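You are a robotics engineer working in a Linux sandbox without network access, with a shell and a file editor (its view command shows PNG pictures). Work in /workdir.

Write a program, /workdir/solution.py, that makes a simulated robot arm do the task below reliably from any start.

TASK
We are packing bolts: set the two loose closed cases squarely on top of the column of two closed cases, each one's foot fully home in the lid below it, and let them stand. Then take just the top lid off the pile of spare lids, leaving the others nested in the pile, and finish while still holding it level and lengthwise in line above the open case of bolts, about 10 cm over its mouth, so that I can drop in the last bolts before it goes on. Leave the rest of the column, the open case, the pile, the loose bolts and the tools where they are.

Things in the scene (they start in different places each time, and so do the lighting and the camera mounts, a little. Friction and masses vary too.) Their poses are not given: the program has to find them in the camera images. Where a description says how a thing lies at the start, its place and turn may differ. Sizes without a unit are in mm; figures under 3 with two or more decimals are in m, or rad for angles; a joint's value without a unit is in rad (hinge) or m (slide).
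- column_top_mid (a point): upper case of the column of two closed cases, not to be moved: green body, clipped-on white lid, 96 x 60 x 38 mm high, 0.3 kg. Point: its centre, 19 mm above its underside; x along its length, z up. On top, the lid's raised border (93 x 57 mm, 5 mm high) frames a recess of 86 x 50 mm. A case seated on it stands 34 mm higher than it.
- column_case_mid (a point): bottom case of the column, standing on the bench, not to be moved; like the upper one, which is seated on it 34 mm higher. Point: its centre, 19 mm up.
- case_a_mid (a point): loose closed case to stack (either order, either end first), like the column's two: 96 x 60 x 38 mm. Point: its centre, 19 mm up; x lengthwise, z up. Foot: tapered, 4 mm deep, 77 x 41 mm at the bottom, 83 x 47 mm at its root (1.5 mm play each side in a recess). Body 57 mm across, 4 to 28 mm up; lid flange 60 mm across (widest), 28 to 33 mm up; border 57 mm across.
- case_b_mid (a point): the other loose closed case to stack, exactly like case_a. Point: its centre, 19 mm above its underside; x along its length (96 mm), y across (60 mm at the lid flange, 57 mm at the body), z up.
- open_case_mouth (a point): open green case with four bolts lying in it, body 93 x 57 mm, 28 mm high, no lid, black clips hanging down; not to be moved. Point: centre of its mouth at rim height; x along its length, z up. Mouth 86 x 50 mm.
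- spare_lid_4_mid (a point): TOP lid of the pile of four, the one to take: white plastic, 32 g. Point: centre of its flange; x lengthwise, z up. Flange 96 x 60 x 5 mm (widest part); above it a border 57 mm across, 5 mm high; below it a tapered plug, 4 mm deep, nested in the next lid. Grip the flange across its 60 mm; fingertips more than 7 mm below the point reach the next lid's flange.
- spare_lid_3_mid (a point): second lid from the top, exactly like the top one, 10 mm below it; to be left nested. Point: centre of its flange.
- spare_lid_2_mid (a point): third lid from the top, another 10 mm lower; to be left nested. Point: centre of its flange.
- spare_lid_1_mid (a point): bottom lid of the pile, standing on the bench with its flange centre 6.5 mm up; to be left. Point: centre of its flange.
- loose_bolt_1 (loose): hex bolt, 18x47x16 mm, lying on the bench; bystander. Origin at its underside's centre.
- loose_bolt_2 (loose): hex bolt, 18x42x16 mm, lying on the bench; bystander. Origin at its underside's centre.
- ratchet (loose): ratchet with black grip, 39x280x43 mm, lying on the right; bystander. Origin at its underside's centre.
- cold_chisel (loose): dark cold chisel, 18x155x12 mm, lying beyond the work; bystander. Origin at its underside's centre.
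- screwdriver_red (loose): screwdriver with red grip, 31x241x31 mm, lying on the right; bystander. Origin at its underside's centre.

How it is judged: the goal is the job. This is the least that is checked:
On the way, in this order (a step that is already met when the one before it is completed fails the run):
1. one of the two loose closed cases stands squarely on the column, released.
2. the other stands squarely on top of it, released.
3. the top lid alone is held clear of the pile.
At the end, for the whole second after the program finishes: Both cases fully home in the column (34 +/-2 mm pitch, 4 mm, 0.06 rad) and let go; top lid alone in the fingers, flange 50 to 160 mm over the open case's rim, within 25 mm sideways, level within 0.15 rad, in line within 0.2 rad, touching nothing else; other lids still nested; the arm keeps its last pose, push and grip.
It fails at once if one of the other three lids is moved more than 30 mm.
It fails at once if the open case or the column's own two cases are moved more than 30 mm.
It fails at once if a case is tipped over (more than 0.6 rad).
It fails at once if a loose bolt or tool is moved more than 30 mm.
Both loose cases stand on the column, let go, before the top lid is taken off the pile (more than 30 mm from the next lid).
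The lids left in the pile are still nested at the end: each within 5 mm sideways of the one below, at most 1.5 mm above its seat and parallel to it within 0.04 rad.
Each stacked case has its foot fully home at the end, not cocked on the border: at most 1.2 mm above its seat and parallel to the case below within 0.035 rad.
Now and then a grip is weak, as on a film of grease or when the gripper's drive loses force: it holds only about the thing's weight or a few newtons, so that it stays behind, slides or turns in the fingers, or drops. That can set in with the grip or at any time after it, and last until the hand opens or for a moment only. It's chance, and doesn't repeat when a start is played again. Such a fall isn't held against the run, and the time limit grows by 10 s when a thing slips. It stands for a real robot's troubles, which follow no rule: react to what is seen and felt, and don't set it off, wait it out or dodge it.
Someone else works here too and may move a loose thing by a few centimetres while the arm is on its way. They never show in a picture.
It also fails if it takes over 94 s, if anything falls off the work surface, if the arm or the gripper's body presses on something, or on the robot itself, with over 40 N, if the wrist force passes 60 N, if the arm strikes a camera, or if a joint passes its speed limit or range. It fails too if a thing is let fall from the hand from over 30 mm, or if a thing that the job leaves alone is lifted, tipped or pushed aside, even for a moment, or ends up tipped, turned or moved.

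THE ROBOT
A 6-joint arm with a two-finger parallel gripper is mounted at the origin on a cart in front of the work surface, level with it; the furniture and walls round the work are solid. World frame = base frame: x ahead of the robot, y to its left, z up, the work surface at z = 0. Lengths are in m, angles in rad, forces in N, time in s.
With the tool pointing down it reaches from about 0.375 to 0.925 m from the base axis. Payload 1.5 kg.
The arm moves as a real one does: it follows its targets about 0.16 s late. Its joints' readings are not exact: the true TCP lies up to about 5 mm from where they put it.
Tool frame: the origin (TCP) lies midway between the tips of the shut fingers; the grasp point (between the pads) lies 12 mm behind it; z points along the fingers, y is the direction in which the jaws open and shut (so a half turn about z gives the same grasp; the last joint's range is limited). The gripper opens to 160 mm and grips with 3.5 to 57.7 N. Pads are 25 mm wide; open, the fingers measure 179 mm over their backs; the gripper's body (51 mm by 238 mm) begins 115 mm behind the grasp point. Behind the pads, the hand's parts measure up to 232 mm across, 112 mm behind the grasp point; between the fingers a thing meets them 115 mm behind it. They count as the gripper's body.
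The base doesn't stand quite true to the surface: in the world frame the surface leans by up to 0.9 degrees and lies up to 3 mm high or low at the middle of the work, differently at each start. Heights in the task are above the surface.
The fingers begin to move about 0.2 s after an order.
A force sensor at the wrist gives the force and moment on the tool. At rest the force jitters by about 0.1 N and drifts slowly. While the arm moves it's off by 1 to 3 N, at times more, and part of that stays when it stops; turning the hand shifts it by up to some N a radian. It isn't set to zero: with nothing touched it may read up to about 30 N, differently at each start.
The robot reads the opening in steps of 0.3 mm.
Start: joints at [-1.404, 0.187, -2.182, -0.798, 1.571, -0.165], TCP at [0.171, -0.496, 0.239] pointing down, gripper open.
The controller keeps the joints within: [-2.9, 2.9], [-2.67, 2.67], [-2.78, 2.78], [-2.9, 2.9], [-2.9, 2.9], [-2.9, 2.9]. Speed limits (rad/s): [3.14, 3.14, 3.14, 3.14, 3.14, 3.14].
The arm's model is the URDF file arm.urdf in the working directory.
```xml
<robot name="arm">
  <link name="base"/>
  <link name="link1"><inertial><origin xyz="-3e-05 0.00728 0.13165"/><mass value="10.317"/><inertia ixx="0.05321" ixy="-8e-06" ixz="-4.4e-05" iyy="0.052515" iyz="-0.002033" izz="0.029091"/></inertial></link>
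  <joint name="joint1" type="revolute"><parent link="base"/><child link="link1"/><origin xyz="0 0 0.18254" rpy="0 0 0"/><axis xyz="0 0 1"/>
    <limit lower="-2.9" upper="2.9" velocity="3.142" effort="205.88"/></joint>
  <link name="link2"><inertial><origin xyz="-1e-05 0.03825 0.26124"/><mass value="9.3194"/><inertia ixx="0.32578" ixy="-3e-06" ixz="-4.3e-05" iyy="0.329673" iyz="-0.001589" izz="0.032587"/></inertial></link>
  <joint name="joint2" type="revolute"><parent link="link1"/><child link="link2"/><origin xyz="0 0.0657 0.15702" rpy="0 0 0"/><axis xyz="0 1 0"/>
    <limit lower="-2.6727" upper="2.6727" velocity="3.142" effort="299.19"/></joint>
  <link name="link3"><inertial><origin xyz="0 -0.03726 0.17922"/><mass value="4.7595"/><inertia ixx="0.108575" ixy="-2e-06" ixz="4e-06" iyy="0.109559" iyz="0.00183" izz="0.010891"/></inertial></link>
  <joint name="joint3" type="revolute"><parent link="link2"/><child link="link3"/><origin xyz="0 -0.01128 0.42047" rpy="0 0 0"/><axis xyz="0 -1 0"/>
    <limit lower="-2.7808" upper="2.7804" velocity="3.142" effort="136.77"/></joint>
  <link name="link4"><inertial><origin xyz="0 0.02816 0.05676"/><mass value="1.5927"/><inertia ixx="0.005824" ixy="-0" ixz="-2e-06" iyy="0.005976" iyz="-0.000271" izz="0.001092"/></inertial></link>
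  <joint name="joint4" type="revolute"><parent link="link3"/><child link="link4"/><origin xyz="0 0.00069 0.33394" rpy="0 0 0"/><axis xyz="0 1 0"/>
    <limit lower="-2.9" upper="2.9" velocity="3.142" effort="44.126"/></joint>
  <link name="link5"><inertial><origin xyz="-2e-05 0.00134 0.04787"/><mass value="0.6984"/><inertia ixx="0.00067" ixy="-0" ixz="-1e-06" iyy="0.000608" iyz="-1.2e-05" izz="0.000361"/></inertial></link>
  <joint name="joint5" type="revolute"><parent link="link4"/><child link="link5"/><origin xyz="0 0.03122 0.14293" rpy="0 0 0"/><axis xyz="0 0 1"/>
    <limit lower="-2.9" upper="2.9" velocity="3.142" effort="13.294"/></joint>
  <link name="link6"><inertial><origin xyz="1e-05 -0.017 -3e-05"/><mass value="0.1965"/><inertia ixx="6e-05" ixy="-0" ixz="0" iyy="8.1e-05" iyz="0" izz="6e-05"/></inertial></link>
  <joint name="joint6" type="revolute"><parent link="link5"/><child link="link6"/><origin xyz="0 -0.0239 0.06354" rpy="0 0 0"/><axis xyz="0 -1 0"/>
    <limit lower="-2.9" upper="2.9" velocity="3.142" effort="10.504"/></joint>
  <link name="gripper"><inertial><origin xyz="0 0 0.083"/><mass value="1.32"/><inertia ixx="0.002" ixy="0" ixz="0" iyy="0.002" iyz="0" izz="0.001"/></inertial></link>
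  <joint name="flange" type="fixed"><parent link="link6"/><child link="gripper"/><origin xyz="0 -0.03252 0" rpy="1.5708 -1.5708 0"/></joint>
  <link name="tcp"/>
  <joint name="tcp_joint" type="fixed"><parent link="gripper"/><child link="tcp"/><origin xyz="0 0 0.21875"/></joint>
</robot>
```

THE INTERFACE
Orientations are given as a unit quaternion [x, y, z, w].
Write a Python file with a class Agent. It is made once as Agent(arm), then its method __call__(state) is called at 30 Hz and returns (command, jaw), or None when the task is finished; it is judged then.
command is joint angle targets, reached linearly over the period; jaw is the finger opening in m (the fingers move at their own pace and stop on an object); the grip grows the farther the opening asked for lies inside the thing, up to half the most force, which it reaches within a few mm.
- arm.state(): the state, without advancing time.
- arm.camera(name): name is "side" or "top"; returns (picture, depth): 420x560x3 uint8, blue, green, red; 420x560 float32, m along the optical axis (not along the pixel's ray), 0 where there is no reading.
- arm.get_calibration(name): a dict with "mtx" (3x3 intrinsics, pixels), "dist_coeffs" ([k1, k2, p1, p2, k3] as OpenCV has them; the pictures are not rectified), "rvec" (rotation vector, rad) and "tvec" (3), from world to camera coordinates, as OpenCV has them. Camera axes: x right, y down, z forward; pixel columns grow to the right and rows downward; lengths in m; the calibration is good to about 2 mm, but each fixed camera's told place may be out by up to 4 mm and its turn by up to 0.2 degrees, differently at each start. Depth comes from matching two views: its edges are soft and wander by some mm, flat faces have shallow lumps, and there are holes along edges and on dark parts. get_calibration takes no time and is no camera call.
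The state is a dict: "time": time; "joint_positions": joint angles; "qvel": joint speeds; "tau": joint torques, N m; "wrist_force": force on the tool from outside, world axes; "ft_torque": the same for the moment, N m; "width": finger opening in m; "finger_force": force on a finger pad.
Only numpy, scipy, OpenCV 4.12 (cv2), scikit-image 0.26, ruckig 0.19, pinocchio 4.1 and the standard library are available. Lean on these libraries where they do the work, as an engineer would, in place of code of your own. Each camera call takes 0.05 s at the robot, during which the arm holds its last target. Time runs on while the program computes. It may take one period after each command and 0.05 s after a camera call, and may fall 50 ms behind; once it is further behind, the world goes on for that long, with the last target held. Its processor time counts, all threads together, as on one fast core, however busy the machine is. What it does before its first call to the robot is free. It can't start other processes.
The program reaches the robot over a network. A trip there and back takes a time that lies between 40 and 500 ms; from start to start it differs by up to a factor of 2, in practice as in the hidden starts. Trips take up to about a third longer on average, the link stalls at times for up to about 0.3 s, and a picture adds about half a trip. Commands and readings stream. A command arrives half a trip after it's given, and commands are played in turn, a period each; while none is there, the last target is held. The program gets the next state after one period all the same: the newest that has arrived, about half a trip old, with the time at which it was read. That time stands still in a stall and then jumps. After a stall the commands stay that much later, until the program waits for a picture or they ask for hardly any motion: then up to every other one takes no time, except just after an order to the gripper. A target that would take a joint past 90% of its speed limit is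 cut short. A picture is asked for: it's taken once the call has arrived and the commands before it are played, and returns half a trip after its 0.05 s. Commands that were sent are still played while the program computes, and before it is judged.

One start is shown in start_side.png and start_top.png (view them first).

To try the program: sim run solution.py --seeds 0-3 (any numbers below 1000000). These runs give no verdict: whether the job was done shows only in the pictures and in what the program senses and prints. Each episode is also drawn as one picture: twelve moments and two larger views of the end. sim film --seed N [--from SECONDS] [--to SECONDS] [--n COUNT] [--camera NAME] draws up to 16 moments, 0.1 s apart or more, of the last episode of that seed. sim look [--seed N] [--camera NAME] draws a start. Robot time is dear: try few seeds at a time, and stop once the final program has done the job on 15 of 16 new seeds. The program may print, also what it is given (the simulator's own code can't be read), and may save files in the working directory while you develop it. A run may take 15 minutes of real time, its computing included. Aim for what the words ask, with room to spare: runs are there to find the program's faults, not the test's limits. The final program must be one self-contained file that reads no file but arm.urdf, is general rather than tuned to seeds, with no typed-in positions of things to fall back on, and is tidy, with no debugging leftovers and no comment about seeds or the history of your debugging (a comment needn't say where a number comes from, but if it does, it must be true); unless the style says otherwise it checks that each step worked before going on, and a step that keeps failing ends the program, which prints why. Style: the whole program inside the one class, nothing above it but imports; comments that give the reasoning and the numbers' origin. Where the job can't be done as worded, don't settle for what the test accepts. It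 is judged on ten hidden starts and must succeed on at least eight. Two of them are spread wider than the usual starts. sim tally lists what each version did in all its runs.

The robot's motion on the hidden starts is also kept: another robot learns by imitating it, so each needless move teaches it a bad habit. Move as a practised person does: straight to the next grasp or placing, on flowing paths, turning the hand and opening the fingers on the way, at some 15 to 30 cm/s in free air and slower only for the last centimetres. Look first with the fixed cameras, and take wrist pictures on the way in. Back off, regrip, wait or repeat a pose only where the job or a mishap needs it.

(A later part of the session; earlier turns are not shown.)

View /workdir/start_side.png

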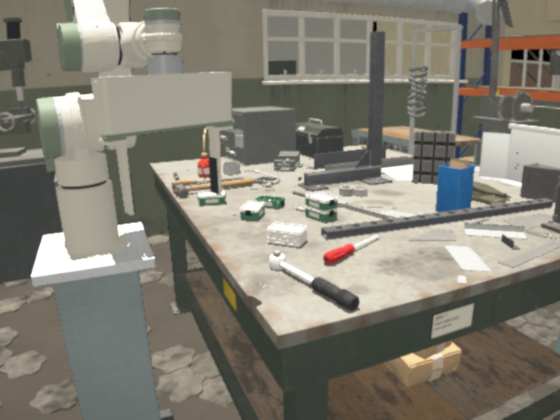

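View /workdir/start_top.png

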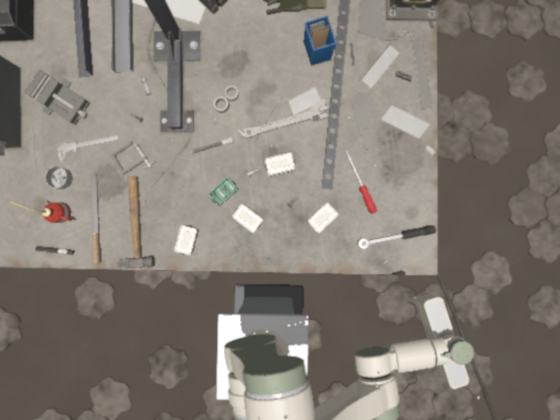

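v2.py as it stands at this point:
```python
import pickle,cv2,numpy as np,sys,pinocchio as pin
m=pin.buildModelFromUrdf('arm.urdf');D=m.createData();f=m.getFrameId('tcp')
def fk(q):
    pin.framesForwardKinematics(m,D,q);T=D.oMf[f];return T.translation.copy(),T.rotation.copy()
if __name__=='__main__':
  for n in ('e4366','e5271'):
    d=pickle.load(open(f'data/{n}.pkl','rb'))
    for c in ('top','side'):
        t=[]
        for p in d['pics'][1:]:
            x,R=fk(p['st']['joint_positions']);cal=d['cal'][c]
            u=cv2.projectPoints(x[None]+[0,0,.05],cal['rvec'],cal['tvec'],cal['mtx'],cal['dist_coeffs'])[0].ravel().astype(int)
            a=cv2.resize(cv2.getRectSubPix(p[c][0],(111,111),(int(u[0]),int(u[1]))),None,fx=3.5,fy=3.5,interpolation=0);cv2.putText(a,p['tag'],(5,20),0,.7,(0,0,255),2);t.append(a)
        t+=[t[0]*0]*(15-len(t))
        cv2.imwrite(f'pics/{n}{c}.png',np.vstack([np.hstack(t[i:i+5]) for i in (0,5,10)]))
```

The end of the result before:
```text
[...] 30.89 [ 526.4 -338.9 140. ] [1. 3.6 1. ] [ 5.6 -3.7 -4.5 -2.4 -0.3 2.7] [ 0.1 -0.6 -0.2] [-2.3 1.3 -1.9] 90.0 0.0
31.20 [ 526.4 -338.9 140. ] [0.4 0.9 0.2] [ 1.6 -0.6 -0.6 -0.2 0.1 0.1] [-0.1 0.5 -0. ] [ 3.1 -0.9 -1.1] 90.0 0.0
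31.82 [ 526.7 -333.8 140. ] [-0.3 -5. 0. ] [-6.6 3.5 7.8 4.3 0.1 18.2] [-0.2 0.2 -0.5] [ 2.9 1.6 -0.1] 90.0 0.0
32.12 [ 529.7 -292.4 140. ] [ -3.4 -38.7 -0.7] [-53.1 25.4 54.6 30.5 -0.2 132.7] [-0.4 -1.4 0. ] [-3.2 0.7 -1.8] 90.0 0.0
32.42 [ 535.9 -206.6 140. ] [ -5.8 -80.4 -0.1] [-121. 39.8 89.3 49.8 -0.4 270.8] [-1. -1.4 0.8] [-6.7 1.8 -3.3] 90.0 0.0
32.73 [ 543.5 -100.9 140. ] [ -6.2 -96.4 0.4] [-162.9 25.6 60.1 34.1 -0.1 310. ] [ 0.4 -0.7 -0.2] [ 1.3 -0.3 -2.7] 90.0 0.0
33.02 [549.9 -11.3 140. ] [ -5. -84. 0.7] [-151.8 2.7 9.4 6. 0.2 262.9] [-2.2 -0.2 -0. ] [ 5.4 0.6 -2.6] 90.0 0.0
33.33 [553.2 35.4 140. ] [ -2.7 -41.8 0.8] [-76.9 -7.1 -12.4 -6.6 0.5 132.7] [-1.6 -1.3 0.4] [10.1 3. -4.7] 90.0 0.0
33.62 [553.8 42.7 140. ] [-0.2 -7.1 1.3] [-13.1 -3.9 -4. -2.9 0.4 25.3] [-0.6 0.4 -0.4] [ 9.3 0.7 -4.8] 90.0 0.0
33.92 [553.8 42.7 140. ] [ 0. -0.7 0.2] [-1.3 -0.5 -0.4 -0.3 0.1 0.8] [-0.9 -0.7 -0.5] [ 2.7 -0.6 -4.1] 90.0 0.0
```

```bash
cd /workdir; sim tally; cat > h.py <<'E'
from v2 import *
def rect(d,p,c,o,a,b,ra,rb,s):
    x,R=fk(p['st']['joint_positions']);cal=d['cal'][c]
    A,B=np.meshgrid(np.arange(*ra,1/s),np.arange(*rb,1/s))
    P=(np.array(o)+A[...,None]*a+B[...,None]*b)/1e3@R.T+x
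    u=cv2.projectPoints(P.reshape(-1,3),cal['rvec'],cal['tvec'],cal['mtx'],cal['dist_coeffs'])[0].reshape(*A.shape,2).astype(np.float32)
    im=cv2.remap(p[c][0],u,None,cv2.INTER_CUBIC)
    for v in range(-300,300,20):
        if ra[0]<v<ra[1]: k=int((v-ra[0])*s);cv2.line(im,(k,0),(k,8),(0,0,255));cv2.putText(im,str(v),(k-10,20),0,.35,(0,0,255))
        if rb[0]<v<rb[1]: k=int((v-rb[0])*s);cv2.line(im,(0,k),(8,k),(0,0,255));cv2.putText(im,str(v),(10,k+3),0,.35,(0,0,255))
    C=-cv2.Rodrigues(cal['rvec'])[0].T@cal['tvec'];print(R.T@(C-x),p['st']['width'])
    return im
A=pickle.load(open('data/e4366.pkl','rb'));B=pickle.load(open('data/e5271.pkl','rb'))
X,Y,Z=np.eye(3)
r1=[rect(d,d['pics'][i],'side',(0,0,0),Y,Z,(-150,150),(-250,30),2) for d,i in ((B,14),(A,7),(A,0))]
r2=[rect(d,d['pics'][i],'side',(0,0,0),X,Z,(-150,150),(-250,30),2) for d,i in ((B,13),(A,1),(B,12))]
r3=[rect(d,d['pics'][i],'top',(0,0,-205),Y,X,(-150,150),(-60,60),2) for d,i in ((B,6),(A,8),(A,0))]
cv2.imwrite('pics/z.png',np.vstack([np.hstack(r) for r in (r1,r2,r3)]))
E
python h.py
```

View /workdir/pics/z.png

```text
version 1, grab.py: 4 runs, on seeds 0-3; peak wrist force 1 N, highest fall 0 mm, largest shift of a thing to be left alone 0 mm
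version 2, explore.py: 2 runs, on seeds 2-3; peak wrist force 11 N, highest fall 0 mm, largest shift of a thing to be left alone 2 mm
The program as it stands hasn't run.
[-1.37816973 -0.11520692 -0.28123691] 0.089994
[ 1.15486383 -0.33554916 -0.30548257] 0.059713
[ 0.67768986  0.33538547 -0.20199026] 0.159895
[ 0.12124316  1.01725978 -0.28119873] 0.089994
[-0.07839218  1.32671204 -0.27554344] 0.099899
[-0.50422414  1.46330712 -0.26110306] 0.089994
[-0.24152441  0.26136686 -1.53359778] 0.059713
[-0.00848584 -0.0089426  -1.54139365] 0.059713
[-0.32523272 -0.37541422 -1.42236901] 0.159895
```

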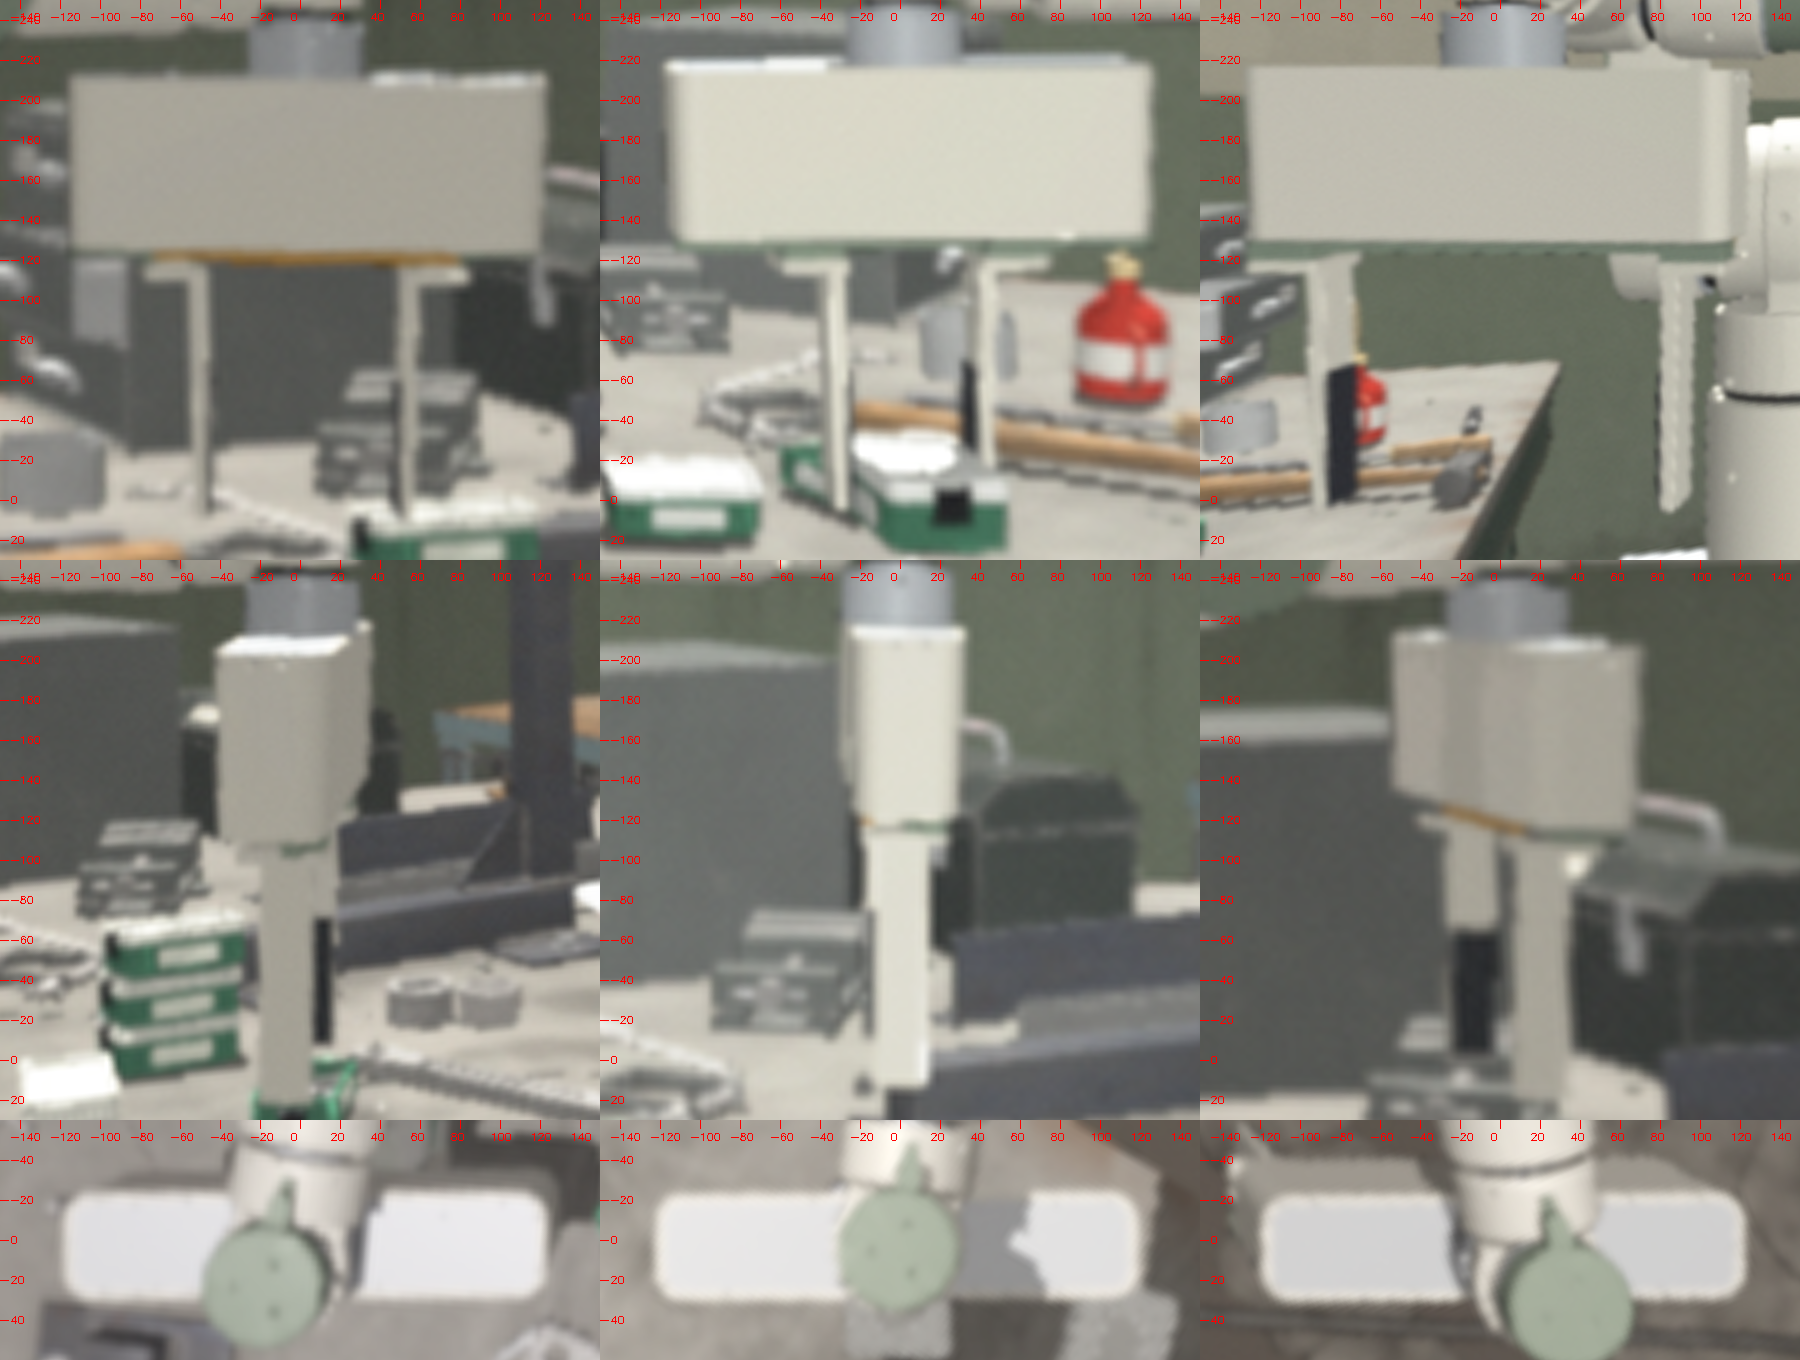

